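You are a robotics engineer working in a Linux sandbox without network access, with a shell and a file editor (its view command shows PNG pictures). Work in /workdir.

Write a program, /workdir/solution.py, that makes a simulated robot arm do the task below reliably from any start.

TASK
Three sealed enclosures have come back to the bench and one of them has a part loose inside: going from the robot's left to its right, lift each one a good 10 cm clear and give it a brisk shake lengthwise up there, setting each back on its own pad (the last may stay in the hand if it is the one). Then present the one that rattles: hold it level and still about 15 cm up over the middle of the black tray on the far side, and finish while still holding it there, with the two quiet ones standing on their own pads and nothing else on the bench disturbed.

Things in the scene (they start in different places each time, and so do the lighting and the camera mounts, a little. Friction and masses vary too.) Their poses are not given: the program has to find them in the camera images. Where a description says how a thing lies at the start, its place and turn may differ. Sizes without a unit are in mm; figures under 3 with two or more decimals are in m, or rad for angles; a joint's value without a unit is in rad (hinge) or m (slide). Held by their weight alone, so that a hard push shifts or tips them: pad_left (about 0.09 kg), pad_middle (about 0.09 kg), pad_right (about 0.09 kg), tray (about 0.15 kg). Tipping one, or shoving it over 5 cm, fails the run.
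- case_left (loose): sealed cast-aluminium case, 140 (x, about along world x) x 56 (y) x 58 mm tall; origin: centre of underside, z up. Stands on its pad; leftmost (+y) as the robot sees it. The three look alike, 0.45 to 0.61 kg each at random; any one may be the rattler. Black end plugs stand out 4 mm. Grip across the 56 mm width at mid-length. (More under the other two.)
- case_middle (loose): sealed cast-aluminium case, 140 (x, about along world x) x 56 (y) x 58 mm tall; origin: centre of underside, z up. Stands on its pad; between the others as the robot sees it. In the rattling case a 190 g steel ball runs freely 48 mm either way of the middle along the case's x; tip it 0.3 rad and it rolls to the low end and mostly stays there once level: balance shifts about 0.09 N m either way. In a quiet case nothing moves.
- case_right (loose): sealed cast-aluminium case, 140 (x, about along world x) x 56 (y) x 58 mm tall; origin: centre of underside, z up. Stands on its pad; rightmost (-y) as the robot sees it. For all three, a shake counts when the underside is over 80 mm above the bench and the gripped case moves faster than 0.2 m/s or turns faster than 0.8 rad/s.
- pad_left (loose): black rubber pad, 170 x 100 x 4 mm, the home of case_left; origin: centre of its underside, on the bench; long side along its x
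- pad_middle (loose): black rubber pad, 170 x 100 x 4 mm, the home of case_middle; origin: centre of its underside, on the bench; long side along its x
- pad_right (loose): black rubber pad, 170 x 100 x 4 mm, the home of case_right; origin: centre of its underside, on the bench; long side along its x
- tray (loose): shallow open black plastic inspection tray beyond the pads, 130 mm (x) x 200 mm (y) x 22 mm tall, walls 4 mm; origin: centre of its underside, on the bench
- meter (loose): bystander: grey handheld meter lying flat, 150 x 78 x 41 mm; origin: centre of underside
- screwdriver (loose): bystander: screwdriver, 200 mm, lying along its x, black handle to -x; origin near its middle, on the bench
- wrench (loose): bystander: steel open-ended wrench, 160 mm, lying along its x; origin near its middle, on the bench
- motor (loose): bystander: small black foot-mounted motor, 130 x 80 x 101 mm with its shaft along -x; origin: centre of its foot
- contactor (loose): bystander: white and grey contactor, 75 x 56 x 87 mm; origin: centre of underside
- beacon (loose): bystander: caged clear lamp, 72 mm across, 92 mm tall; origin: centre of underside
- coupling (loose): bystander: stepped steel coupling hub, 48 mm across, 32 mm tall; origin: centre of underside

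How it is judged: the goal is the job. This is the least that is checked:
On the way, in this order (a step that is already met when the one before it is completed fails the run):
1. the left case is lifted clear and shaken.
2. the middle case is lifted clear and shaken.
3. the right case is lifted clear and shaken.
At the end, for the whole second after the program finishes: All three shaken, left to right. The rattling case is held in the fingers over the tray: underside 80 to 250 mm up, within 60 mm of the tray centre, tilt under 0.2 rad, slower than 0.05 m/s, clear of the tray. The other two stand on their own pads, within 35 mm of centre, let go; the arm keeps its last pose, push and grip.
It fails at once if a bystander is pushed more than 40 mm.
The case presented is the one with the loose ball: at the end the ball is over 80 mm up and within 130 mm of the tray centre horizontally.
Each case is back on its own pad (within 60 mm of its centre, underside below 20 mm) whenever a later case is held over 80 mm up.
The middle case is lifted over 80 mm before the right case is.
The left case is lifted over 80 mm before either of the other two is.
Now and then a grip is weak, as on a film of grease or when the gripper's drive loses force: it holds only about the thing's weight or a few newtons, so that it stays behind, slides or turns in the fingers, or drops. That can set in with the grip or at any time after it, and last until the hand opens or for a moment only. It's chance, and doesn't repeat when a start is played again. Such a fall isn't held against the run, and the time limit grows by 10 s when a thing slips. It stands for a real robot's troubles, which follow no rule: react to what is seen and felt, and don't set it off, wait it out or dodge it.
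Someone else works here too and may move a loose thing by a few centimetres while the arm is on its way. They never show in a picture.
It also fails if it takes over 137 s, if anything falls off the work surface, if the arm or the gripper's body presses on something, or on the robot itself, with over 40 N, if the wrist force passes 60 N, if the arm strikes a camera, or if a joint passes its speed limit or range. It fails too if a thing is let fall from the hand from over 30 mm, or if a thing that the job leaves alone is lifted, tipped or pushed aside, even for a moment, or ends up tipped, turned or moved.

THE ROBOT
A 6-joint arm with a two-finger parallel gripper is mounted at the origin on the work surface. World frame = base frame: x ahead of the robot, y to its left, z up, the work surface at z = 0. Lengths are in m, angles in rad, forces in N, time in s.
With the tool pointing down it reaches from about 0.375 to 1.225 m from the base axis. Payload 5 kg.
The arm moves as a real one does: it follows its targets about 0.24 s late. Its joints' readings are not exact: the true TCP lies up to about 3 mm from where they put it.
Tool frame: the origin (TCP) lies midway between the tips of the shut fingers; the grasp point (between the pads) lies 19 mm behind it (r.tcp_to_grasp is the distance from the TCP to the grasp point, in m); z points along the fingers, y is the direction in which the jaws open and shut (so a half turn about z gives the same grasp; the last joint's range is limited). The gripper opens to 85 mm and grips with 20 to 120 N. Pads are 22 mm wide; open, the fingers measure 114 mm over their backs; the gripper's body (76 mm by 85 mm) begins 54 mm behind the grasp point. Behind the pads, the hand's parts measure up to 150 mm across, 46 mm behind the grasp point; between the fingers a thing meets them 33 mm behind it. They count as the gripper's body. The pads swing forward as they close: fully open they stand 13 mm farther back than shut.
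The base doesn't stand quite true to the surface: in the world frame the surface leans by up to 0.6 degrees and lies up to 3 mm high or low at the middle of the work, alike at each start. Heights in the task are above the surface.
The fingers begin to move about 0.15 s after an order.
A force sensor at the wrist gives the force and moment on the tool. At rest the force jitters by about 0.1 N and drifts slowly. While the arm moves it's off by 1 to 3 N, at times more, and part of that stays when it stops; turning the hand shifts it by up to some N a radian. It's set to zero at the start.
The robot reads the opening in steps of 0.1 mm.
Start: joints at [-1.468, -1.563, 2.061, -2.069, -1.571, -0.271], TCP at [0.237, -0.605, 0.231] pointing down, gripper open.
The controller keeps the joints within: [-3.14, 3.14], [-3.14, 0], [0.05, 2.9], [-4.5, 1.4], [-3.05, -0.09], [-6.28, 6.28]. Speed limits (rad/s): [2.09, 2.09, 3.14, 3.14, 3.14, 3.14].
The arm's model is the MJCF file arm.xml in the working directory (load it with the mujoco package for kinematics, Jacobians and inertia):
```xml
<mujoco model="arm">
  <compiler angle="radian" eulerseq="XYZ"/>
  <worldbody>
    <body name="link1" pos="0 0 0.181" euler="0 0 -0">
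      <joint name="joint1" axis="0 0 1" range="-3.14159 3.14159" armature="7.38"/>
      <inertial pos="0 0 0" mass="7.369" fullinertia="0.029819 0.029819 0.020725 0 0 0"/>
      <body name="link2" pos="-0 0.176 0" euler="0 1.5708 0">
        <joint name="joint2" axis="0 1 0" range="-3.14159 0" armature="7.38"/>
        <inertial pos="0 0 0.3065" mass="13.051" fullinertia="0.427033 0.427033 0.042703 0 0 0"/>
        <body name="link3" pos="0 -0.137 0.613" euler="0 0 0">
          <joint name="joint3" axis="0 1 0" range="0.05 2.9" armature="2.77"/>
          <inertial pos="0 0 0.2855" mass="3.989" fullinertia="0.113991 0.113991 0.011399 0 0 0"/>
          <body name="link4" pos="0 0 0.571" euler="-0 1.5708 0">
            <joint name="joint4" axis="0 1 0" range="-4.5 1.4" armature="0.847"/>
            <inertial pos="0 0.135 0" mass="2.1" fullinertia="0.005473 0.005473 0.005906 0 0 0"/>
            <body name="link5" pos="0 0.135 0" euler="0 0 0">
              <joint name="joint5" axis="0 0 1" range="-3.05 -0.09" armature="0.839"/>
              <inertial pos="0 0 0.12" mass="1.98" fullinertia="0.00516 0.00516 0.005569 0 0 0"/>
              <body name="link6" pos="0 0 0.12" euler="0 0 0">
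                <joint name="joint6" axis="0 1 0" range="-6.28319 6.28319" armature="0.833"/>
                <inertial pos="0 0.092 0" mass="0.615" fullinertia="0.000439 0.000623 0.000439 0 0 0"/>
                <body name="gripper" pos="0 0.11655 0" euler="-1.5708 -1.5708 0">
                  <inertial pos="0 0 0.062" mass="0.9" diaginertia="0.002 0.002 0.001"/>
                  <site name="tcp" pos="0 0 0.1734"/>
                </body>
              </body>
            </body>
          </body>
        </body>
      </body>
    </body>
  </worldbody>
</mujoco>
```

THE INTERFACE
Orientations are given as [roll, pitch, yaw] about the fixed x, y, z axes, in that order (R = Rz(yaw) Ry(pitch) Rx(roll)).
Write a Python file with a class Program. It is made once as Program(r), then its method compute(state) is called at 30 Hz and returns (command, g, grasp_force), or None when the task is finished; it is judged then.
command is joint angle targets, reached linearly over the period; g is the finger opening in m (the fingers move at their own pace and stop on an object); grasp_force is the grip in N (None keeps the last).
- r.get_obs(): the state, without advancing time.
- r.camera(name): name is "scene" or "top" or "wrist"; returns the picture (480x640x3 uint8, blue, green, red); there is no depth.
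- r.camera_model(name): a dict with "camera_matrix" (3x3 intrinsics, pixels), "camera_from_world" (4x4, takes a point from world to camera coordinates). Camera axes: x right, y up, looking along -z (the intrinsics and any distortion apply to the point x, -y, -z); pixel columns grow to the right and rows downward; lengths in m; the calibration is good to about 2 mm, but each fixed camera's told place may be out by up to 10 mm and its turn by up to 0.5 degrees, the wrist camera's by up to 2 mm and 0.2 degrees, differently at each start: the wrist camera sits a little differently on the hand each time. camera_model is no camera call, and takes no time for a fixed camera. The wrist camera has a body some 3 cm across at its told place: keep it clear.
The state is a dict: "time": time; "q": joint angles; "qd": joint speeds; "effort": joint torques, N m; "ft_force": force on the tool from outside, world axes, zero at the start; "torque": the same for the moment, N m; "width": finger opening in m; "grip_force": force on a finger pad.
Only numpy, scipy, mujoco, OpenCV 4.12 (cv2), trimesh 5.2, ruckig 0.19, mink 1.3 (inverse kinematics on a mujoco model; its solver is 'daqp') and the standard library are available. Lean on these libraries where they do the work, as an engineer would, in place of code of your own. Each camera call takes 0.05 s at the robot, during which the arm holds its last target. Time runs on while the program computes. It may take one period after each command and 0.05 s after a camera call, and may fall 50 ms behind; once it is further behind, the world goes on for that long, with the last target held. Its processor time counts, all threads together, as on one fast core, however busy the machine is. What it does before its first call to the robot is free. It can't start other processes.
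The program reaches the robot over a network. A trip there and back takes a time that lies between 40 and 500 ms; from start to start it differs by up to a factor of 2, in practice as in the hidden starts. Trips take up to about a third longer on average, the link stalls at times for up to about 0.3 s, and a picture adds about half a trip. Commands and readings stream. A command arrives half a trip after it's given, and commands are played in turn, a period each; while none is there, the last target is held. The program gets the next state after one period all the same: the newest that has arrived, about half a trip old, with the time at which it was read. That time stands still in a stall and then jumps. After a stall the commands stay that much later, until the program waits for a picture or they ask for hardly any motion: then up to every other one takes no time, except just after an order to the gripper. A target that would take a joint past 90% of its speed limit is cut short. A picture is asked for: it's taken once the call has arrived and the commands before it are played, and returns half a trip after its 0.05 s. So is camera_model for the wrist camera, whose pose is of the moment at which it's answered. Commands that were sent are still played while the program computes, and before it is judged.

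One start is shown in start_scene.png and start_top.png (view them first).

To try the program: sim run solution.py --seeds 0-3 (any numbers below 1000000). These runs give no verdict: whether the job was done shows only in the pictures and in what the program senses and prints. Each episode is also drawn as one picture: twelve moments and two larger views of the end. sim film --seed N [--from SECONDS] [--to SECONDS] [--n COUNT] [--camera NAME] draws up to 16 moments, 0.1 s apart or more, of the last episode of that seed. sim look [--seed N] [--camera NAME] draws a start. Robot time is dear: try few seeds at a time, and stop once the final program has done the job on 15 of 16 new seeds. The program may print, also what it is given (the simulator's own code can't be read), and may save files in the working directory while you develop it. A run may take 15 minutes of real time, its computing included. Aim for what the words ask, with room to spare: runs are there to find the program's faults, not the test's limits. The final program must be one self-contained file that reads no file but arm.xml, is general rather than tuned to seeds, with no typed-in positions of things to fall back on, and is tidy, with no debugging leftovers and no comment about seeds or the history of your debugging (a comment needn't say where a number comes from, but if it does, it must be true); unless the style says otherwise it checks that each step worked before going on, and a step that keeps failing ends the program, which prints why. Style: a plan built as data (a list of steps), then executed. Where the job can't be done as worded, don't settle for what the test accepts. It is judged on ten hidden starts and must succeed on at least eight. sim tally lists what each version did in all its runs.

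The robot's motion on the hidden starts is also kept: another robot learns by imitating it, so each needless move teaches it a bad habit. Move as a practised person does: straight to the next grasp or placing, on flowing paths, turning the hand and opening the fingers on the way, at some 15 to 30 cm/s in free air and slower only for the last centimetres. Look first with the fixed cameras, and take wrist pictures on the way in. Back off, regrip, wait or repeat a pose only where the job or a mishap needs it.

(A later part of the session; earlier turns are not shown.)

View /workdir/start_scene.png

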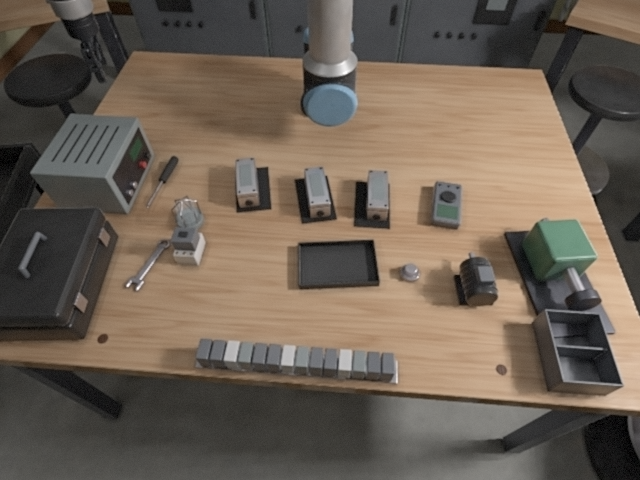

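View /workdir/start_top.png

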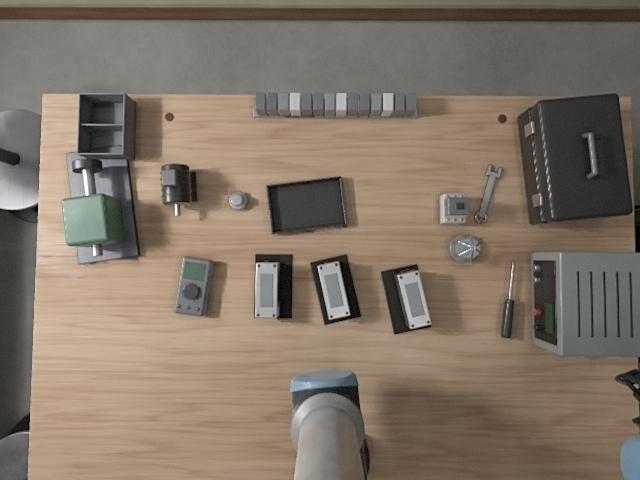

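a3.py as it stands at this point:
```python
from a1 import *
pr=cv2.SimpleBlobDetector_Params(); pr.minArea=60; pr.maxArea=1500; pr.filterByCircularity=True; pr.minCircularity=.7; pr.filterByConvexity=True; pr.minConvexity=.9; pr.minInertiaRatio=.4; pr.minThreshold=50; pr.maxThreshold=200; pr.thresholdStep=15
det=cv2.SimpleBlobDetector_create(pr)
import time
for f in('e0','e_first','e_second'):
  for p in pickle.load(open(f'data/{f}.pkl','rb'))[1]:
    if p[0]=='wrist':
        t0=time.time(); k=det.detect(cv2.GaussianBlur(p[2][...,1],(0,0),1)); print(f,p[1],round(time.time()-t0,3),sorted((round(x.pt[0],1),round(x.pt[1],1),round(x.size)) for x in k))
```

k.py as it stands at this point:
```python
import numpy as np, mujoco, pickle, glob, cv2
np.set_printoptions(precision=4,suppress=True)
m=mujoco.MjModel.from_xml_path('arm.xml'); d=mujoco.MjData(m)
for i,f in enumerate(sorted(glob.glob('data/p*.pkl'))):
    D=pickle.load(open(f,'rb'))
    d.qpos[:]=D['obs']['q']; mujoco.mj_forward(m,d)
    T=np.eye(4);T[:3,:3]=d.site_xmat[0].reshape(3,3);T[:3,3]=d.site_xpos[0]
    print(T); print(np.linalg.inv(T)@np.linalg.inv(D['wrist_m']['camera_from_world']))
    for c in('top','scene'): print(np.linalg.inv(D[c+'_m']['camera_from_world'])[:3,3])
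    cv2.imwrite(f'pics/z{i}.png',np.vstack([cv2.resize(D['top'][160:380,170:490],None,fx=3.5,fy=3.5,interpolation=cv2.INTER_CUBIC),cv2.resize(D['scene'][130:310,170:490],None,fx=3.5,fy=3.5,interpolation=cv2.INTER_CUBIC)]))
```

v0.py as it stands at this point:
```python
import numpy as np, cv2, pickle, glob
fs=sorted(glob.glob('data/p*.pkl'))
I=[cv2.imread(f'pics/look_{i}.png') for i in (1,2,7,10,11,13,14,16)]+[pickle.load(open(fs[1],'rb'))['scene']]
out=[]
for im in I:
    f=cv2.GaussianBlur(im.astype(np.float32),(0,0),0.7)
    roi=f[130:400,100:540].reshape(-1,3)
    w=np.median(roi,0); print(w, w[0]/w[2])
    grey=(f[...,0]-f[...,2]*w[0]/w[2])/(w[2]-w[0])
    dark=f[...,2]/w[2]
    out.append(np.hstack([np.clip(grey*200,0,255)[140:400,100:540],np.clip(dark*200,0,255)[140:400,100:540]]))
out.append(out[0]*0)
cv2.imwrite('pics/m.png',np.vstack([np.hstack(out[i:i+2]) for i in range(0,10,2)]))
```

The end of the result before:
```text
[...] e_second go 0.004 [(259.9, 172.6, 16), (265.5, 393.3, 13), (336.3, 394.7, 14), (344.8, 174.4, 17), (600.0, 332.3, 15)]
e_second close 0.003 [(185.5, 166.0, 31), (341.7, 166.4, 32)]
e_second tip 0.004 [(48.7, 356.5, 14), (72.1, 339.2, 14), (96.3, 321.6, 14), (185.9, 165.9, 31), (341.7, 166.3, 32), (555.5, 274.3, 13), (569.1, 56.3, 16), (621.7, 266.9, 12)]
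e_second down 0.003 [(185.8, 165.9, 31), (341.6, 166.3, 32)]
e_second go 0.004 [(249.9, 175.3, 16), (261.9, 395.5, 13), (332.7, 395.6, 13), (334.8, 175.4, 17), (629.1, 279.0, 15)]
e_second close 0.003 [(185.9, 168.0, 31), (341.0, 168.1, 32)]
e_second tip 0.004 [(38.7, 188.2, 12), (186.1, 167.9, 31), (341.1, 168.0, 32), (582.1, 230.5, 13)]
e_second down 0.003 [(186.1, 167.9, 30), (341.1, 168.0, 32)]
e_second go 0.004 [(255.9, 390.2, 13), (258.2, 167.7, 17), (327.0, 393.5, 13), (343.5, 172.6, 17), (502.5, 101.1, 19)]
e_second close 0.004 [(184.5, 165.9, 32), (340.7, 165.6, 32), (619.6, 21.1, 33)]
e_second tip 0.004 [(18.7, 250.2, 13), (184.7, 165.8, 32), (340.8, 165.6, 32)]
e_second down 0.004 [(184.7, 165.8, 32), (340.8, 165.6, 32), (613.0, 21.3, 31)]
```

```bash
cd /workdir; cat > solution.py <<'E'
"""Shake three sealed cases from left to right and present the one that rattles.

The job is the list PLAN, which Program.execute works through.  The top camera
gives the layout, the wrist camera the exact place of each case and pad and the
seat of a case in the fingers.  The rattler is told by its balance: rocked one
way and then the other, its ball changes ends and the wrist moment shifts.

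A pose is [x, y, z, roll, pitch, yaw].  The hand frame has its origin at the
grasp point, y across the jaws and z towards the wrist, so it is level when the
tool points down.  A case's frame lies in the middle of its lid.
"""
from collections import Counter
from dataclasses import dataclass
from itertools import product

import cv2
import mink
import mujoco
import numpy as np
import ruckig
from scipy.optimize import least_squares
from scipy.spatial.transform import Rotation

cv2.setNumThreads(1)

DT = 1 / 30

# The things (m).
CASE_SIZE, CASE_HEIGHT = (0.140, 0.056), 0.058
PAD_SIZE, PAD_HEIGHT = (0.170, 0.100), 0.004
TRAY_SIZE, TRAY_HEIGHT = (0.130, 0.200), 0.022
LID_HEIGHT = PAD_HEIGHT + CASE_HEIGHT
SCREWS = np.array([[x, y, 0] for x in (0.062, -0.062) for y in (0.020, -0.020)])
CASE_CORNERS = np.array(list(product((0.07, -0.07), (0.028, -0.028), (0, -CASE_HEIGHT))))
FRONT_CENTRE, FRONT_SPAN = (0.65, 0.0), (0.35, 0.55)  # the bench area that is searched

# The grip.  Closing swings the pads downward, so it is done lightly and the
# grip is tightened only in the air.
OPEN, SHUT = 0.082, 0.054
LIGHT_GRIP, FIRM_GRIP, WEAK_GRIP = 20.0, 50.0, 10.0
GRIP_DEPTH = 0.024  # grasp point below the lid
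GOOD_SEAT = np.array([0, 0, GRIP_DEPTH, 0, 0, 0])  # a case's pose in the hand frame

# The motion.
SPEED, ACCELERATION, JERK = 0.28, 0.9, 5.0
TURN_RADIUS = 0.25  # m of path that one rad of turning counts for
HOVER = 0.056  # grasp point above the lid for the wrist picture
SHAKE_HEIGHT, CARRY_HEIGHT, PRESENT_HEIGHT = 0.125, 0.105, 0.150  # of the underside
SHAKE_PERIOD, SHAKE_CYCLES = 0.6, 3
SHAKE_STROKE = 0.065  # commanded amplitude; the arm's lag about halves it
BRISK = 0.24  # m/s that a shake must be seen to reach
ROCK = ((0.35, 0.65, 0.2), (-0.35, 1.2, 0.25), (0.0, 0.65, 0.0))  # pitch, time, dwell
QUIET_SHIFT, RATTLE_SHIFT = 0.06, 0.11  # N m; a ball changing ends gives about 0.18

MAX_FAILURES = 4  # of any one step


@dataclass(frozen=True)
class Step:
    action: str  # method of Program
    case: str = ""  # "left", "middle", "right" or "rattler"
    unless: tuple = ()  # facts about the case, any of which makes the step needless
    retry: str = ""  # action to go back to if it fails (default: itself)


def inspection(case):
    return [
        Step("approach", case),
        Step("grasp", case, unless=("finished",), retry="approach"),
        Step("lift", case, unless=("finished",)),
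        Step("shake", case, unless=("tested",)),
        Step("rock", case, unless=("judged",)),
        Step("assess", case, unless=("finished",), retry="shake"),
        Step("put_back", case, unless=("finished", "stays_in_hand")),
    ]


PLAN = [
    Step("survey"),
    *inspection("left"),
    *inspection("middle"),
    *inspection("right"),
    Step("approach", "rattler", unless=("held",)),
    Step("grasp", "rattler", unless=("held",), retry="approach"),
    Step("carry_to_tray", "rattler"),
    Step("present", "rattler"),
]


class Failure(Exception):
    """A step did not work."""


class BadGrip(Failure):
    """The case is in the fingers but has to be set down and gripped afresh."""


class LostGrip(Failure):
    """The case is no longer in the fingers."""


@dataclass
class Case:
    name: str
    pose: np.ndarray  # where it was last seen or left
    pad: np.ndarray  # pose of the middle of its pad's upper face
    pad_seen: bool = False
    home: bool = False  # standing on the middle of its pad
    astray: bool = False  # its pose is only a guess
    seat: np.ndarray = None  # pose in the hand frame, None if unknown
    shaken: bool = False
    rattles: bool = None


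# ---------------------------------------------------------------- geometry

def frame(pose):
    matrix = np.eye(4)
    matrix[:3, :3] = Rotation.from_euler("xyz", pose[3:]).as_matrix()
    matrix[:3, 3] = pose[:3]
    return matrix


def pose_of(matrix):
    return np.r_[matrix[:3, 3], Rotation.from_matrix(matrix[:3, :3]).as_euler("xyz")]


def transform(matrix, points):
    return points @ matrix[:3, :3].T + matrix[:3, 3]


def level(xy, z, yaw):
    return np.array([xy[0], xy[1], z, 0.0, 0.0, yaw])


def at_height(pose, z):
    return np.r_[pose[:2], z, pose[3:]]


def apart(a, b):
    """Horizontal distance."""
    return np.linalg.norm(a[:2] - b[:2])


def nearest_half_turn(yaw, reference):
    return reference + (yaw - reference + np.pi / 2) % np.pi - np.pi / 2


def smoothstep(u):
    u = np.clip(u, 0, 1)
    return u ** 3 * (10 - 15 * u + 6 * u * u)


def flowing_path(waypoints, blend):
    """One pose a period along the waypoints, rest to rest, with the corners rounded."""
    def gap(a, b):
        return np.linalg.norm((b - a) * np.repeat([1, TURN_RADIUS], 3), axis=-1)

    points = [waypoints[0]]
    u = np.linspace(0, 1, 25)[:, None]
    for before, corner, after in zip(waypoints, waypoints[1:], waypoints[2:]):
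        start, end = (corner + (other - corner) * blend / max(gap(corner, other), blend)
                      for other in (before, after))
        points.extend((1 - u) ** 2 * start + 2 * u * (1 - u) * corner + u ** 2 * end)
    points = np.array(points + [waypoints[-1]])
    along = np.r_[0, np.cumsum(gap(points[:-1], points[1:]))]
    if along[-1] < 1e-4:
        return points[-1:]

    limits, timing = ruckig.InputParameter(1), ruckig.Trajectory(1)
    limits.current_position, limits.target_position = [0.0], [along[-1]]
    limits.max_velocity, limits.max_acceleration, limits.max_jerk = [SPEED], [ACCELERATION], [JERK]
    ruckig.Ruckig(1).calculate(limits, timing)
    times = np.linspace(0, timing.duration, int(timing.duration / DT) + 2)[1:]
    covered = [timing.at_time(t)[0][0] for t in times]
    return np.column_stack([np.interp(covered, along, column) for column in points.T])


class Arm:
    """Kinematics of the hand frame."""

    def __init__(self, tcp_to_grasp, q):
        self.model = mujoco.MjModel.from_xml_path("arm.xml")
        self.measured = mink.Configuration(self.model)
        self.commanded = mink.Configuration(self.model, q)
        self.task = mink.FrameTask("tcp", "site", position_cost=1.0, orientation_cost=1.0)
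        self.tcp_in_hand = frame([0, 0, -tcp_to_grasp, np.pi, 0, 0])

    def hand(self, q):
        self.measured.update(q)
        tcp = self.measured.get_transform_frame_to_world("tcp", "site").as_matrix()
        return tcp @ np.linalg.inv(self.tcp_in_hand)

    def twist(self, state):
        """Linear and angular velocity of the TCP in tool axes."""
        self.measured.update(state["q"])
        return self.measured.get_frame_jacobian("tcp", "site") @ state["qd"]

    def joints(self, pose):
        self.task.set_target(mink.SE3.from_matrix(frame(pose) @ self.tcp_in_hand))
        for _ in range(2):
            step = mink.solve_ik(self.commanded, [self.task], 1.0, "daqp", damping=1e-9)
            self.commanded.integrate_inplace(step, 1.0)
        return self.commanded.q.copy()


# ------------------------------------------------------------------ vision

class Picture:
    """A camera image with its geometry.

    `grey` and `black` say of each pixel, from -1 to 1, how much it looks like
    bare aluminium and like black rubber or plastic, judged against the wood of
    the bench so that the lighting cancels.
    """

    def __init__(self, image, intrinsics, camera_from_world):
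        self.intrinsics, self.camera_from_world = intrinsics, camera_from_world
        self.image = cv2.GaussianBlur(image.astype(np.float32), (0, 0), 0.8)
        blue, _, red = cv2.split(self.image)
        sample = self.image[::6, ::6].reshape(-1, 3)
        wooden = (sample[:, 2] > 1.2 * sample[:, 0]) & (sample[:, 2] > sample[:, 1])
        wood_blue, _, wood_red = np.median(sample[wooden] if wooden.any() else sample, axis=0)
        tint = max(float(wood_red - wood_blue), 1.0)
        neutral = (blue - red * float(wood_blue / wood_red)) / tint
        self.grey = np.clip((neutral - 0.4) * 4, -1, 1)
        warmth = (red - blue) / (red + 30) * float(wood_red + 30) / tint
        self.black = np.clip(np.minimum((0.6 - warmth) * 6, (0.65 - red / float(wood_red)) * 10), -1, 1)
        self.visible = np.ones_like(red)

    def project(self, points):
        rays = (transform(self.camera_from_world, points) * [1, -1, -1]) @ self.intrinsics.T
        return rays[..., :2] / rays[..., 2:]

    def hide_case(self, case_frame):
        """Leave a case, with its end plugs, out of the search for black things."""
        outline = self.project(transform(case_frame, CASE_CORNERS * [1.07, 1.07, 1]))
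        cv2.fillConvexPoly(self.visible, cv2.convexHull(np.int32(outline)), 0)

    def plan_view(self, layer, origin, size, z, cell):
        """A layer resampled on the horizontal plane z; columns run along x, rows along y."""
        square = np.float32([[0, 0], [50, 0], [50, 50], [0, 50]])
        pixels = self.project(np.c_[origin + square * cell, np.full(4, z)])
        warp = cv2.getPerspectiveTransform(square, np.float32(pixels))
        return cv2.warpPerspective(layer, warp, size, flags=cv2.INTER_LINEAR | cv2.WARP_INVERSE_MAP)

    def rectangles(self, layer, size, around, span, turn, cell, count=1):
        """The best level rectangles within `span` and `turn` of a pose, as (pose, quality).

        Quality is 1 if all that is visible inside is +1 and all just outside is -1.
        """
        border = 0.012
        radius = int(np.hypot(*(np.array(size) / 2 + border)) / cell) + 1
        reach = (np.broadcast_to(span, 2) / cell).astype(int)
        origin, extent = around[:2] - (reach + radius) * cell, tuple(2 * (reach + radius) + 1)
        evidence = self.plan_view(layer * self.visible, origin, extent, around[2], cell)
        visible = self.plan_view(self.visible, origin, extent, around[2], cell)

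        x, y = np.meshgrid(*[np.arange(-radius, radius + 1) * cell] * 2)
        yaws = around[5] + np.linspace(-turn, turn, 2 * int(turn / (12 * cell)) + 1)
        kernels = []
        for c, s in zip(np.cos(yaws), np.sin(yaws)):
            outside = np.maximum(abs(c * x + s * y) - size[0] / 2, abs(c * y - s * x) - size[1] / 2)
            inner = np.clip(0.5 - outside / cell, 0, 1)
            ring = np.clip(0.5 - (outside - border) / cell, 0, 1) - inner
            kernels.append(np.float32(inner / inner.sum() - ring / ring.sum()))
        scores = np.array([cv2.matchTemplate(evidence, k, cv2.TM_CCORR) for k in kernels])

        found, clear = [], int(0.06 / cell)
        for _ in range(count):
            k, row, col = np.unravel_index(scores.argmax(), scores.shape)
            window = visible[row:row + 2 * radius + 1, col:col + 2 * radius + 1]
            quality = scores[k, row, col] / max((abs(kernels[k]) * window).sum(), 0.15)
            centre = origin + (np.array([col, row]) + radius) * cell
            found.append((level(centre, around[2], yaws[k]), quality))
            scores[:, max(row - clear, 0):row + clear, max(col - clear, 0):col + clear] = -np.inf
        return found

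    def dots(self):
        """Centres and diameters, in pixels, of the round dark spots."""
        options = cv2.SimpleBlobDetector_Params()
        options.minThreshold, options.maxThreshold, options.thresholdStep = 30, 245, 10
        options.minArea, options.maxArea = 30, 2500
        options.filterByCircularity, options.minCircularity = True, 0.65
        options.minConvexity, options.minInertiaRatio = 0.88, 0.25
        spots = cv2.SimpleBlobDetector_create(options).detect(np.uint8(self.image[..., 1]))
        return np.array([s.pt for s in spots]).reshape(-1, 2), np.array([s.size for s in spots])


def fit_case(picture, rough):
    """Refine a case's pose on its lid screws; returns the pose and how many screws agree."""
    dots, _ = picture.dots()
    pose, count = rough, 0
    slack = np.array([0.02, 0.02, 0.01, 0.04, 0.06, 0.2])
    for tolerance in (0.6, 0.3, 0.04):  # as a share of the spacing of the front screws
        expected = picture.project(transform(frame(pose), SCREWS))
        misses = np.linalg.norm(expected[:, None] - dots, axis=2)
        hit = misses.min(axis=1, initial=np.inf) < tolerance * np.linalg.norm(expected[0] - expected[1])
        count = hit.sum()
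        if count < 2:
            break
        screws, seen = SCREWS[hit], dots[misses[hit].argmin(axis=1)]

        def errors(p):
            return np.r_[2 * (picture.project(transform(frame(p), screws)) - seen).ravel(), (p - rough) / slack]

        pose = least_squares(errors, pose, x_scale=slack, method="lm").x
    return pose, count


def fit_seat(picture, hand):
    """The pose in the hand frame of the case between the fingers, or None.

    The jaws leave it free only to slide along x and z and to pitch.  The two
    front screws give the place of that end; the pitch is the one under which the
    lid's edges and brush marks run straight along the case.
    """
    def on_screws(centre):
        return picture.project(transform(hand, centre + SCREWS[:2] * [0, 1, 0]))

    dots, sizes = picture.dots()
    nominal = GOOD_SEAT[:3] + SCREWS[0] * [1, 0, 0]
    pairs = []
    for i, j in product(range(len(dots)), repeat=2):
        across, down = dots[j] - dots[i]
        if abs(down) < 0.08 * across and all(0.14 < size / across < 0.26 for size in sizes[[i, j]]):
            centre = least_squares(lambda c: (on_screws(c) - dots[[i, j]]).ravel(), nominal, method="lm").x
            if abs(centre[1]) < 0.006 and np.linalg.norm(centre - nominal) < 0.08:
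                pairs.append(centre)
    if not pairs:
        return None
    centre = min(pairs, key=lambda c: np.linalg.norm(c - nominal))

    behind, sideways = np.meshgrid(np.arange(0.006, 0.060, 0.001), np.arange(-0.031, 0.031, 0.0003))
    strip = np.dstack([-behind, sideways, 0 * behind])

    def straightness(pitch):
        pixels = np.float32(picture.project(transform(hand @ frame([*centre, 0, pitch, 0]), strip)))
        u, v = pixels[..., 0].copy(), pixels[..., 1].copy()
        seen = cv2.remap(picture.visible, u, v, cv2.INTER_NEAREST).min(axis=0) > 0
        if seen.sum() < 12:
            return 0.0
        slopes = np.diff(cv2.remap(picture.image, u, v, cv2.INTER_LINEAR)[:, seen], axis=0)
        return (slopes.mean(axis=1) ** 2).mean() / (slopes ** 2).mean()

    pitch = max(np.arange(-0.8, 0.81, 0.05), key=straightness)
    pitch = max(pitch + np.arange(-0.04, 0.041, 0.01), key=straightness)
    if straightness(pitch) < 0.4:
        return None
    lid = transform(frame([*centre, 0, pitch, 0]), SCREWS[0] * [-1, 0, 0])
    return np.array([lid[0], 0, lid[2], 0, pitch, 0])


def slipped(seat, before=GOOD_SEAT):
    return np.linalg.norm((seat - before)[:3]) > 0.005 or abs(seat[4] - before[4]) > 0.07


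# ------------------------------------------------------------------- touch

def balance_shift(arm, states):
    """How far the pitch moment changed between the two ways of a rocking, or None.

    A rigid load's moment follows from the pitch and its acceleration.  What is
    left over is fitted as a step between the swing back from nose-down, with any
    ball at the front, and the swing back from nose-up, with it at the rear.
    """
    time = np.array([s["time"] for s in states])
    hands = np.array([arm.hand(s["q"])[:3, :3] for s in states])
    moment = np.array([hand[:, 1] @ s["torque"] for hand, s in zip(hands, states)])
    pitch = -hands[:, 2, 0]
    spin_up = np.gradient([arm.twist(s)[4] for s in states], time)

    index = np.arange(len(states))
    front = (index >= pitch.argmax()) & (index < pitch.argmin()) & (pitch > -0.1)
    rear = index >= pitch.argmin()
    if min((front & (abs(pitch) < 0.25)).sum(), (rear & (abs(pitch) < 0.25)).sum()) < 3:
        return None
    used = front | rear
    terms = np.column_stack([front, np.ones_like(time), pitch, spin_up])[used]
    fit = least_squares(lambda k: terms @ k - moment[used], np.zeros(4), jac=lambda k: terms,
                        loss="soft_l1", f_scale=0.02)
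    return fit.x[0]


# ----------------------------------------------------------------- program

class Program:
    def __init__(self, r):
        self.r = r
        self.state = r.get_obs()
        self.arm = Arm(r.tcp_to_grasp, self.state["q"])
        hand = self.arm.hand(self.state["q"])
        wrist = r.camera_model("wrist")
        self.wrist_intrinsics = wrist["camera_matrix"]
        self.wrist_from_hand = wrist["camera_from_world"] @ hand

        self.target = pose_of(hand)
        self.opening, self.grip = OPEN, LIGHT_GRIP
        self.cases, self.tray, self.held = {}, None, None
        self.regripping = False
        self.trace = []  # the states since the last shake began
        self.commands = self.execute(PLAN)

    def compute(self, state):
        self.state = state
        if not self.trace or state["time"] > self.trace[-1]["time"] + 0.005:
            self.trace.append(state)
        return next(self.commands, None)

    # ---- running the plan

    def execute(self, plan):
        failures, index = Counter(), 0
        while index < len(plan):
            step = plan[index]
            case = self.rattler() if step.case == "rattler" else self.cases.get(step.case)
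            try:
                if not any(getattr(self, fact)(case) for fact in
                           ("is_" + name for name in step.unless)):
                    yield from getattr(self, step.action)(case)
                index += 1
            except Failure as failure:
                failures[step] += 1
                self.say(f"{step.action} {step.case} failed: {failure}")
                retry = step.retry or step.action
                if isinstance(failure, (BadGrip, LostGrip)):
                    yield from self.let_go(case, lost=isinstance(failure, LostGrip))
                    retry = "approach"
                if failures[step] >= MAX_FAILURES:
                    self.say(f"giving up: {step.action} {step.case} keeps failing ({failure})")
                    return
                index = max(i for i in range(index + 1) if plan[i].action == retry)
        self.say(f"done: presenting the {self.held.name} case")

    def say(self, text):
        print(f"{self.state['time']:6.1f} s  {text}")

    def rattler(self):
        return next((case for case in self.cases.values() if case.rattles), None)

    def is_held(self, case):
        return case is self.held

    def is_judged(self, case):
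        return case.rattles is not None or self.rattler() is not None

    def is_tested(self, case):
        return case.shaken and self.is_judged(case)

    def is_finished(self, case):
        return case.home and self.is_tested(case)

    def is_stays_in_hand(self, case):
        return case.rattles and all(other.shaken for other in self.cases.values())

    # ---- moving

    def send(self, pose):
        """Command one period, then check on whatever is held."""
        self.target = np.array(pose)
        yield self.arm.joints(pose), self.opening, self.grip
        if self.held:
            if self.state["width"] < SHUT + 0.0005 and self.state["grip_force"] < 1:
                raise LostGrip("the case left the fingers")
            if self.state["grip_force"] < WEAK_GRIP and not self.regripping:
                raise BadGrip("the grip went weak")

    def glide(self, *waypoints, blend=0.05):
        for pose in flowing_path([self.target, *waypoints], blend):
            yield from self.send(pose)

    def hold(self, seconds, until=lambda: False):
        """Keep the pose for a time or until a condition is met; says whether it was."""
        for _ in range(round(seconds / DT)):
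            if until():
                return True
            yield from self.send(self.target)
        return until()

    def hand(self):
        return pose_of(self.arm.hand(self.state["q"]))

    def arrived(self):
        error = self.hand() - self.target
        return np.linalg.norm(error[:3]) < 0.003 and np.linalg.norm(error[3:5]) < 0.03

    def lift_along(self, *waypoints):
        """Glide off with the case, tightening the grip once it is in the air."""
        clear = self.target[2] + 0.035
        for command in self.glide(*waypoints, blend=0.06):
            yield command
            if self.target[2] > clear:
                self.grip = FIRM_GRIP

    # ---- looking

    def fixed_picture(self, name):
        model = self.r.camera_model(name)
        return Picture(self.r.camera(name), model["camera_matrix"], model["camera_from_world"])

    def wrist_picture(self):
        """A wrist picture, and the hand frame it was taken from."""
        image = self.r.camera("wrist")
        hand = self.arm.hand(self.r.get_obs()["q"])
        return Picture(image, self.wrist_intrinsics, self.wrist_from_hand @ np.linalg.inv(hand)), hand

    @staticmethod
    def hide_fingers(picture, hand):
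        tips = picture.project(transform(hand, np.array([0.012, 0, -0.016])))
        picture.visible[int(tips[1]):] = 0

    def spot_case(self, case, picture, span, turn):
        """The rough pose of the lid near the case's last pose that is no other case's."""
        around = level(case.pose, case.pad[2] + CASE_HEIGHT, case.pose[5])
        others = [other.pose for other in self.cases.values() if other is not case]
        for pose, quality in picture.rectangles(picture.grey, CASE_SIZE, around, span, turn, 0.004, 3):
            if quality > 0.45 and all(apart(pose, other) > 0.045 for other in others):
                return pose
        return None

    def look_at_case(self, case):
        """Update a standing case, and its pad, from the wrist; returns the number of screws seen."""
        picture, hand = self.wrist_picture()
        span, turn = (0.12, np.pi / 2) if case.astray else (0.07, 0.6)
        rough = self.spot_case(case, picture, span, turn)
        if rough is None:
            return 0
        case.pose, screws = fit_case(picture, rough)
        if screws < 2:
            case.pose = rough
            return screws

        picture.hide_case(frame(case.pose))
        self.hide_fingers(picture, hand)
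        pad, quality = picture.rectangles(picture.black, PAD_SIZE, case.pad, 0.065, 0.5, 0.002)[0]
        if quality > 0.7:
            case.pad = pad
        if not case.pad_seen and screws > 2:
            offset = transform(np.linalg.inv(frame(case.pad)), case.pose[:3])
            on_pad = (abs(offset[:2]) < np.array(PAD_SIZE) / 2 - 0.005).all()
            case.pad[2] = case.pose[2] - CASE_HEIGHT + (0 if on_pad else PAD_HEIGHT)
            case.pad_seen = True
        case.astray = False
        case.home = apart(case.pose, case.pad) < 0.02 and np.linalg.norm(case.pose[3:5]) < 0.05
        return screws

    def look_in_hand(self, case, below, size):
        """Update the held case's seat; returns the pose of the pad or tray under it."""
        picture, hand = self.wrist_picture()
        self.hide_fingers(picture, hand)
        case.seat = fit_seat(picture, hand)
        if case.seat is None or apart(pose_of(hand), below) > 0.04:
            return below
        picture.hide_case(hand @ frame(case.seat))
        pose, quality = picture.rectangles(picture.black, size, below, 0.06, 0.3, 0.003)[0]
        return pose if quality > 0.8 and apart(pose, below) > 0.012 else below

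    # ---- the steps

    def survey(self, _):
        """Find the three cases and the tray with the top camera."""
        picture = self.fixed_picture("top")
        lids = picture.rectangles(picture.grey, CASE_SIZE, level(FRONT_CENTRE, LID_HEIGHT, 0),
                                  FRONT_SPAN, 1.1, 0.005, count=3)
        if min(quality for _, quality in lids) < 0.55:
            raise Failure("three cases are not to be seen")
        self.tray, quality = picture.rectangles(picture.black, TRAY_SIZE, level(FRONT_CENTRE, TRAY_HEIGHT / 2, 0),
                                                FRONT_SPAN, np.pi / 2, 0.006)[0]
        if quality < 0.55:
            raise Failure("the tray is not to be seen")
        poses = sorted((pose for pose, _ in lids), key=lambda pose: -pose[1])
        self.cases = {name: Case(name, pose, at_height(pose, PAD_HEIGHT))
                      for name, pose in zip(("left", "middle", "right"), poses)}
        yield from ()

    def approach(self, case):
        """Bring the open hand over the case and get its exact pose."""
        for _ in range(3):
            hover = level(case.pose, case.pose[2] + HOVER + (0.05 if case.astray else 0),
                          nearest_half_turn(case.pose[5], 0))
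            yield from self.glide(*self.route_to(hover))
            yield from self.hold(0.4, until=self.arrived)
            screws = self.look_at_case(case)
            if screws > 2 and apart(case.pose, hover) < 0.045 and abs(case.pose[5] - hover[5]) < 0.7:
                return
            if screws == 0:
                break
        case.astray = True
        rough = self.spot_case(case, self.fixed_picture("scene"), 0.25, np.pi / 2)
        if rough is not None:
            case.pose = rough
        raise Failure("the case is not to be seen standing lid up")

    def route_to(self, hover):
        """Waypoints for the empty hand: first up from round a case, and wide of the base."""
        start = self.target
        if start[2] < hover[2] - 0.02:
            return at_height(start, hover[2] + (0.015 if apart(start, hover) > 0.03 else 0)), hover
        return hover,

    def grasp(self, case):
        """Come down round the middle of the case and close lightly."""
        if np.linalg.norm(case.pose[3:5]) < 0.05:
            case.pose[3:5] = 0
        goal = pose_of(frame(case.pose) @ np.linalg.inv(frame(GOOD_SEAT)))
        above = pose_of(frame(goal) @ frame([0, 0, GRIP_DEPTH + HOVER - 0.015, 0, 0, 0]))
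        yield from self.glide(above, goal, blend=0.02)
        yield from self.hold(0.2)
        self.opening, self.grip = SHUT, LIGHT_GRIP
        gripped = yield from self.hold(1.8, until=lambda: self.state["grip_force"] > WEAK_GRIP
                                       and self.state["width"] < CASE_SIZE[1] + 0.004)
        if not gripped:
            yield from self.release()
            raise Failure("the fingers did not close firmly on the case")
        self.held, case.seat, case.home = case, GOOD_SEAT, False

    def over_pad(self, case, height):
        """The hand pose that has a well-seated case's underside this high over its pad."""
        return level(case.pad, case.pad[2] + height + CASE_HEIGHT - GRIP_DEPTH,
                     nearest_half_turn(case.pad[5], self.target[5]))

    def lift(self, case):
        goal = self.over_pad(case, SHAKE_HEIGHT)
        yield from self.lift_along(at_height(self.target, goal[2] - 0.03), goal)

    def shake(self, _):
        self.trace = []
        centre = self.target
        lengthwise = np.array([np.cos(centre[5]), np.sin(centre[5]), 0, 0, 0, 0])
        for cycles in np.linspace(0, SHAKE_CYCLES, round(SHAKE_CYCLES * SHAKE_PERIOD / DT) + 1)[1:]:
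            swell = smoothstep(2 * min(cycles, SHAKE_CYCLES - cycles))
            yield from self.send(centre + lengthwise * SHAKE_STROKE * swell * np.sin(2 * np.pi * cycles))

    def rock(self, _):
        """Tip nose down and nose up, so that a loose ball runs to each end in turn."""
        for pitch, seconds, dwell in ROCK:
            start = self.target
            goal = np.r_[start[:4], pitch, start[5]]
            for u in np.linspace(0, 1, round(seconds / DT) + 1)[1:]:
                yield from self.send(start + (goal - start) * smoothstep(u))
            yield from self.hold(dwell)

    def assess(self, case):
        """Check that the case sat firm and was shaken briskly, and say whether it rattles."""
        if self.is_judged(case):
            yield from self.hold(0.3)
        else:
            yield from self.hold(1.5, until=self.arrived)
        case.pad = self.look_in_hand(case, case.pad, PAD_SIZE)
        if case.seat is None or slipped(case.seat):
            raise BadGrip("the case shifted in the fingers")

        if not case.shaken:
            speed = max(abs(self.arm.twist(state)[0]) for state in self.trace)
            if speed < BRISK:
                raise Failure(f"the shake reached only {speed:.2f} m/s")
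            case.shaken = True
            self.say(f"{case.name} case shaken at {speed:.2f} m/s")
        if not self.is_judged(case):
            shift = balance_shift(self.arm, self.trace)
            if shift is None or not (abs(shift) < QUIET_SHIFT or shift > RATTLE_SHIFT):
                raise Failure("the balance reading is unclear")
            case.rattles = bool(shift > RATTLE_SHIFT)
            self.say(f"{case.name} case {'rattles' if case.rattles else 'is quiet'}: "
                     f"its balance shifts {shift:.3f} N m")

    def levelled(self, case, over, gap, yaw):
        """The hand pose that levels the case as it is seated, its lowest corner `gap` above a point."""
        pitch = np.clip(-case.seat[4], -0.3, 0.3) if slipped(case.seat) else 0.0
        turned = frame([0, 0, 0, 0, pitch, yaw])
        corners = transform(turned @ frame(case.seat), CASE_CORNERS)
        return np.r_[over[:2] - corners.mean(axis=0)[:2], over[2] + gap - corners[:, 2].min(), 0, pitch, yaw]

    def put_back(self, case):
        """Lower the case to the middle of its pad and let go.

        The arm is stiff and answers late, so it stops just short of pressing.
        """
        yaw = nearest_half_turn(case.pad[5], self.target[5])
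        if case.seat is None:
            yield from self.feel_down(case)
        else:
            goal = self.levelled(case, case.pad, 0.006 if slipped(case.seat) else 0.0015, yaw)
            if np.linalg.norm((goal - self.target)[[0, 1, 4, 5]]) > 0.005:
                yield from self.glide(at_height(goal, max(self.target[2] - 0.01, goal[2])), goal)
            else:
                yield from self.glide(goal)
            yield from self.hold(0.2)
        yield from self.release()
        case.pose = level(case.pad, case.pad[2] + CASE_HEIGHT, yaw)
        case.home = True

    def feel_down(self, case):
        """Creep down with a case whose seat is unknown until the pad takes its weight."""
        yield from self.glide(self.over_pad(case, 0.06))
        yield from self.hold(1.5, until=self.arrived)
        hanging, floor = self.state["ft_force"][2], self.over_pad(case, 0.002)[2]
        while self.state["ft_force"][2] - hanging < 3 and self.target[2] > floor:
            yield from self.send(at_height(self.target, self.target[2] - 0.003 * DT))

    def release(self):
        self.opening, self.grip, self.regripping = OPEN, LIGHT_GRIP, True
        opened = yield from self.hold(2.0, until=lambda: self.state["width"] > CASE_SIZE[1] + 0.003)
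        self.regripping = False
        if not opened:
            raise Failure("the fingers do not open")
        self.held = None

    def over_tray(self, case):
        return self.levelled(case, at_height(self.tray, case.pad[2] - PAD_HEIGHT), PRESENT_HEIGHT, self.target[5])

    def carry_to_tray(self, case):
        goal = self.over_tray(case)
        if goal[2] - self.target[2] > 0.05:
            yield from self.lift_along(at_height(self.target, goal[2]), goal)
        else:
            yield from self.glide(goal)

    def present(self, case):
        """Check that the case is level and steady over the middle of the tray."""
        for look in range(3):
            yield from self.hold(0.5, until=self.arrived)
            before = case.seat
            self.tray = self.look_in_hand(case, self.tray, TRAY_SIZE)
            if case.seat is None or abs(case.seat[4]) > 0.35 or case.seat[2] < GRIP_DEPTH - 0.02:
                break
            goal = self.over_tray(case)
            if not slipped(case.seat, before) and apart(goal, self.target) < 0.022:
                yield from self.hold(0.1)
                return
            yield from self.glide(goal)
        raise BadGrip("the case is slipping in the fingers")

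    # ---- mishaps

    def let_go(self, case, lost):
        """Get the hand open and empty after a bad grip, ready to approach the case again."""
        try:
            if not lost:
                self.regripping = True
                if self.target[2] < self.over_pad(case, 0.05)[2]:
                    yield from self.hold(1.0, until=self.arrived)
                self.look_in_hand(case, case.pad, PAD_SIZE)
                yield from self.put_back(case)
        except Failure as failure:
            self.say(f"setting the {case.name} case down failed: {failure}")
            lost = True
        if lost:
            hand = self.hand()
            case.pose = level(hand, case.pad[2] + CASE_HEIGHT, hand[5])
            case.astray = True
        self.held, case.home, self.regripping = None, False, False
        self.opening, self.grip = OPEN, LIGHT_GRIP
E
cat > t1.py <<'E'
import pickle,glob,time,numpy as np,cv2
from solution import *
np.set_printoptions(precision=4,suppress=True,linewidth=150)
arm=Arm(.0187,np.zeros(6))
for f in('e0','e_first','e_second'):
  log,pics,he=pickle.load(open(f'data/{f}.pkl','rb'))
  for n,tag,im,(K,T),st,p in pics:
    t=time.process_time(); P=Picture(im,K,T); hand=arm.hand(st['q'])
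    if n=='top':
        print(P.rectangles(P.grey,CASE_SIZE,level(FRONT_CENTRE,LID_HEIGHT,0),FRONT_SPAN,1.1,.005,4),P.rectangles(P.black,TRAY_SIZE,level(FRONT_CENTRE,.011,0),FRONT_SPAN,1.57,.006,2))
    elif n=='wrist' and tag=='go':
        r,q=P.rectangles(P.grey,CASE_SIZE,level(p,.062,p[3]),.07,.6,.004)[0]; c,k=fit_case(P,r)
        P.hide_case(frame(c)); Program.hide_fingers(P,hand)
        pad=P.rectangles(P.black,PAD_SIZE,level(p,.004,p[3]),.065,.5,.002)[0]; print('go',r,q,c,k,pad)
    elif n=='wrist':
        Program.hide_fingers(P,hand); s=fit_seat(P,hand); P.hide_case(hand@frame(s))
        print(tag,s,P.rectangles(P.black,PAD_SIZE,pad[0],.06,.3,.003)[0])
    print('   t',round(time.process_time()-t,3))
  if f!='e_first':
    tags=[l[0] for l in log]
    for i in [i for i in range(1,len(tags)) if tags[i]=='shake' and tags[i-1]!='shake']:
        j=tags.index('down',i); S=[]
        for l in log[i+1:j-8]:
            if not S or l[1]['time']>S[-1]['time']+.005: S.append(l[1])
        print('shift',balance_shift(arm,S),max(abs(arm.twist(s)[0]) for s in S))
D=pickle.load(open(sorted(glob.glob('data/p*.pkl'))[0],'rb'))['top_m']
for i in [1,2,3]+list(range(5,17)):
    P=Picture(cv2.imread(f'pics/look_{i}.png'),D['camera_matrix'],D['camera_from_world'])
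    a=P.rectangles(P.grey,CASE_SIZE,level(FRONT_CENTRE,LID_HEIGHT,0),FRONT_SPAN,1.1,.005,4); b=P.rectangles(P.black,TRAY_SIZE,level(FRONT_CENTRE,.011,0),FRONT_SPAN,1.57,.006,2)
    print(i,np.array([x[1] for x in a]),a[3][0][:2],np.array([x[1] for x in b]),b[0][0],b[1][0][:2])
E
python t1.py
```

```text
[(array([ 0.475 , -0.15  ,  0.062 ,  0.    ,  0.    ,  0.1833]), np.float32(0.8117181)), (array([ 0.435 ,  0.055 ,  0.062 ,  0.    ,  0.    , -0.1222]), np.float32(0.8111646)), (array([0.54  , 0.32  , 0.062 , 0.    , 0.    , 0.3056]), np.float32(0.7818049)), (array([ 0.51  ,  0.46  ,  0.062 ,  0.    ,  0.    , -0.0611]), np.float32(0.5441148))] [(array([0.686 , 0.018 , 0.011 , 0.    , 0.    , 0.0748]), np.float32(0.928373)), (array([ 0.692 , -0.048 ,  0.011 ,  0.    ,  0.    ,  0.0748]), np.float32(0.48707166))]
   t 0.06
   t 0.006
go [0.528 0.316 0.062 0.    0.    0.3  ] 0.91636914 [0.5273 0.3137 0.0652 0.0036 0.0031 0.3187] 4 (array([0.524, 0.304, 0.004, 0.   , 0.   , 0.275]), np.float32(0.9528529))
   t 0.084
close [ 0.0015  0.      0.0233  0.     -0.01    0.    ] (array([0.524, 0.301, 0.004, 0.   , 0.   , 0.275]), np.float32(0.97922426))
   t 0.064
tip [0.0014 0.     0.0241 0.     0.     0.    ] (array([0.524, 0.301, 0.004, 0.   , 0.   , 0.275]), np.float32(0.95915097))
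   t 0.066
down [ 0.0014  0.      0.0234  0.     -0.01    0.    ] (array([0.524, 0.301, 0.004, 0.   , 0.   , 0.275]), np.float32(0.9783997))
   t 0.057
shift 0.1574234520447814 0.31521884923066895
[(array([ 0.475 , -0.15  ,  0.062 ,  0.    ,  0.    ,  0.1833]), np.float32(0.8117181)), (array([ 0.435 ,  0.055 ,  0.062 ,  0.    ,  0.    , -0.1222]), np.float32(0.8111646)), (array([0.54  , 0.32  , 0.062 , 0.    , 0.    , 0.3056]), np.float32(0.7818049)), (array([ 0.51  ,  0.46  ,  0.062 ,  0.    ,  0.    , -0.0611]), np.float32(0.5441148))] [(array([0.686 , 0.018 , 0.011 , 0.    , 0.    , 0.0748]), np.float32(0.928373)), (array([ 0.692 , -0.048 ,  0.011 ,  0.    ,  0.    ,  0.0748]), np.float32(0.48707166))]
   t 0.048
   t 0.005
go [0.528 0.316 0.062 0.    0.    0.3  ] 0.91636914 [0.5273 0.3137 0.0652 0.0036 0.0031 0.3187] 4 (array([0.524, 0.304, 0.004, 0.   , 0.   , 0.275]), np.float32(0.9528529))
   t 0.081
close [ 0.0015  0.      0.0226  0.     -0.01    0.    ] (array([0.524, 0.301, 0.004, 0.   , 0.   , 0.275]), np.float32(0.9802082))
   t 0.057
lift [0.0015 0.     0.0232 0.     0.     0.    ] (array([0.524, 0.301, 0.004, 0.   , 0.   , 0.275]), np.float32(0.9586624))
   t 0.06
tip [0.0015 0.     0.0233 0.     0.     0.    ] (array([0.524, 0.301, 0.004, 0.   , 0.   , 0.275]), np.float32(0.95798165))
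   t 0.063
   t 0.005
[(array([ 0.49  ,  0.22  ,  0.062 ,  0.    ,  0.    , -0.2444]), np.float32(0.8678419)), (array([ 0.5   ,  0.04  ,  0.062 ,  0.    ,  0.    , -0.1222]), np.float32(0.85915697)), (array([ 0.55  , -0.155 ,  0.062 ,  0.    ,  0.    , -0.0611]), np.float32(0.813807)), (array([0.495 , 0.425 , 0.062 , 0.    , 0.    , 0.4278]), np.float32(0.55156153))] [(array([0.716, 0.048, 0.011, 0.   , 0.   , 0.   ]), np.float32(0.93585414)), (array([0.716, 0.108, 0.011, 0.   , 0.   , 0.   ]), np.float32(0.49167037))]
   t 0.052
   t 0.005
go [ 0.48   0.216  0.062  0.     0.    -0.2  ] 0.9082601 [ 0.4789  0.2169  0.0639 -0.002   0.0018 -0.221 ] 4 (array([ 0.476,  0.212,  0.004,  0.   ,  0.   , -0.15 ]), np.float32(0.9800765))
   t 0.087
close [0.0015 0.     0.0228 0.     0.     0.    ] (array([ 0.479,  0.212,  0.004,  0.   ,  0.   , -0.15 ]), np.float32(0.940659))
   t 0.061
tip [0.0015 0.     0.0224 0.     0.     0.    ] (array([ 0.476,  0.209,  0.004,  0.   ,  0.   , -0.15 ]), np.float32(0.9344314))
   t 0.067
down [0.0015 0.     0.0226 0.     0.     0.    ] (array([ 0.479,  0.212,  0.004,  0.   ,  0.   , -0.15 ]), np.float32(0.94195026))
   t 0.061
go [ 0.488  0.04   0.062  0.     0.    -0.1  ] 0.90800434 [ 0.4868  0.0392  0.064  -0.0009  0.0021 -0.0997] 4 (array([ 0.488,  0.036,  0.004,  0.   ,  0.   , -0.125]), np.float32(0.9808874))
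   t 0.087
close [0.001  0.     0.0223 0.     0.     0.    ] (array([ 0.491,  0.036,  0.004,  0.   ,  0.   , -0.125]), np.float32(0.94121784))
   t 0.057
tip [ 0.001   0.      0.0216  0.     -0.01    0.    ] (array([ 0.488 ,  0.033 ,  0.004 ,  0.    ,  0.    , -0.0875]), np.float32(0.9554307))
   t 0.06
down [0.001  0.     0.0222 0.     0.     0.    ] (array([ 0.491 ,  0.033 ,  0.004 ,  0.    ,  0.    , -0.0875]), np.float32(0.93003035))
   t 0.061
go [ 0.54  -0.152  0.062  0.     0.    -0.05 ] 0.8563056 [ 0.5415 -0.1546  0.0642  0.0029  0.0023 -0.0584] 4 (array([ 0.546, -0.154,  0.004,  0.   ,  0.   , -0.125]), np.float32(0.9642077))
   t 0.092
close [ 0.0017  0.      0.0222  0.     -0.01    0.    ] (array([ 0.546, -0.154,  0.004,  0.   ,  0.   , -0.125]), np.float32(0.990001))
   t 0.066
tip [0.0017 0.     0.0227 0.     0.     0.    ] (array([ 0.546, -0.16 ,  0.004,  0.   ,  0.   , -0.05 ]), np.float32(0.9662018))
   t 0.073
down [ 0.0017  0.      0.0221  0.     -0.01    0.    ] (array([ 0.546, -0.154,  0.004,  0.   ,  0.   , -0.125]), np.float32(0.9906508))
   t 0.072
shift -0.023116372619599288 0.33372140923998256
shift -0.010977793673815437 0.3530549727612518
shift 0.14724380411770996 0.3113266181130292
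1 [0.8855 0.8832 0.8492 0.5137] [0.31 0.48] [0.941  0.4887] [ 0.626   0.06    0.011   0.      0.     -0.3738] [0.65 0.12]
2 [0.8795 0.8546 0.8346 0.5472] [0.495 0.445] [0.933  0.5012] [0.704 0.06  0.011 0.    0.    0.   ] [0.704 0.12 ]
3 [0.8761 0.8606 0.8097 0.5146] [0.505 0.42 ] [0.9376 0.5071] [ 0.68   0.024  0.011  0.     0.    -0.299] [0.656 0.546]
5 [0.8663 0.848  0.8272 0.5724] [0.445 0.355] [0.9396 0.4768] [0.704 0.036 0.011 0.    0.    0.   ] [0.704 0.096]
6 [0.8676 0.8589 0.7984 0.517 ] [0.425 0.415] [0.9153 0.4363] [0.71   0.138  0.011  0.     0.     0.4486] [0.68  0.198]
7 [0.8932 0.8653 0.8142 0.5557] [0.435 0.45 ] [0.9184 0.4683] [0.692  0.042  0.011  0.     0.     0.2243] [0.68  0.102]
8 [0.8216 0.7943 0.7592 0.5426] [0.445 0.36 ] [0.935 0.487] [ 0.674  -0.132   0.011   0.      0.     -0.2243] [ 0.686 -0.072]
9 [0.8617 0.8402 0.7893 0.5523] [0.48 0.42] [0.9417 0.4712] [ 0.62   -0.048   0.011   0.      0.     -0.2243] [0.632 0.012]
10 [0.9234 0.8827 0.8778 0.5363] [0.45  0.415] [0.9415 0.5017] [ 0.65   -0.048   0.011   0.      0.      0.2243] [0.638 0.012]
11 [0.9207 0.8953 0.8541 0.5311] [0.485 0.38 ] [0.9385 0.4825] [ 0.716  -0.096   0.011   0.      0.     -0.0748] [ 0.722 -0.036]
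12 [0.895  0.8866 0.8808 0.5273] [0.465 0.42 ] [0.9301 0.4702] [ 0.662  -0.024   0.011   0.      0.      0.3738] [0.644 0.036]
13 [0.8243 0.7989 0.7852 0.5299] [0.5   0.385] [0.899  0.4571] [0.692  0.198  0.011  0.     0.     0.5233] [ 0.38  -0.498]
14 [0.885  0.8821 0.8706 0.5084] [0.45  0.405] [0.9201 0.4619] [ 0.692 -0.102  0.011  0.     0.     0.299] [ 0.674 -0.042]
15 [0.8618 0.8509 0.8472 0.5627] [0.515 0.465] [0.9109 0.5006] [ 0.71   0.048  0.011  0.     0.    -0.299] [0.728 0.108]
16 [0.9203 0.9113 0.8506 0.5244] [0.45  0.355] [0.9157 0.4544] [ 0.638  -0.096   0.011   0.      0.     -0.2243] [ 0.65  -0.036]
```

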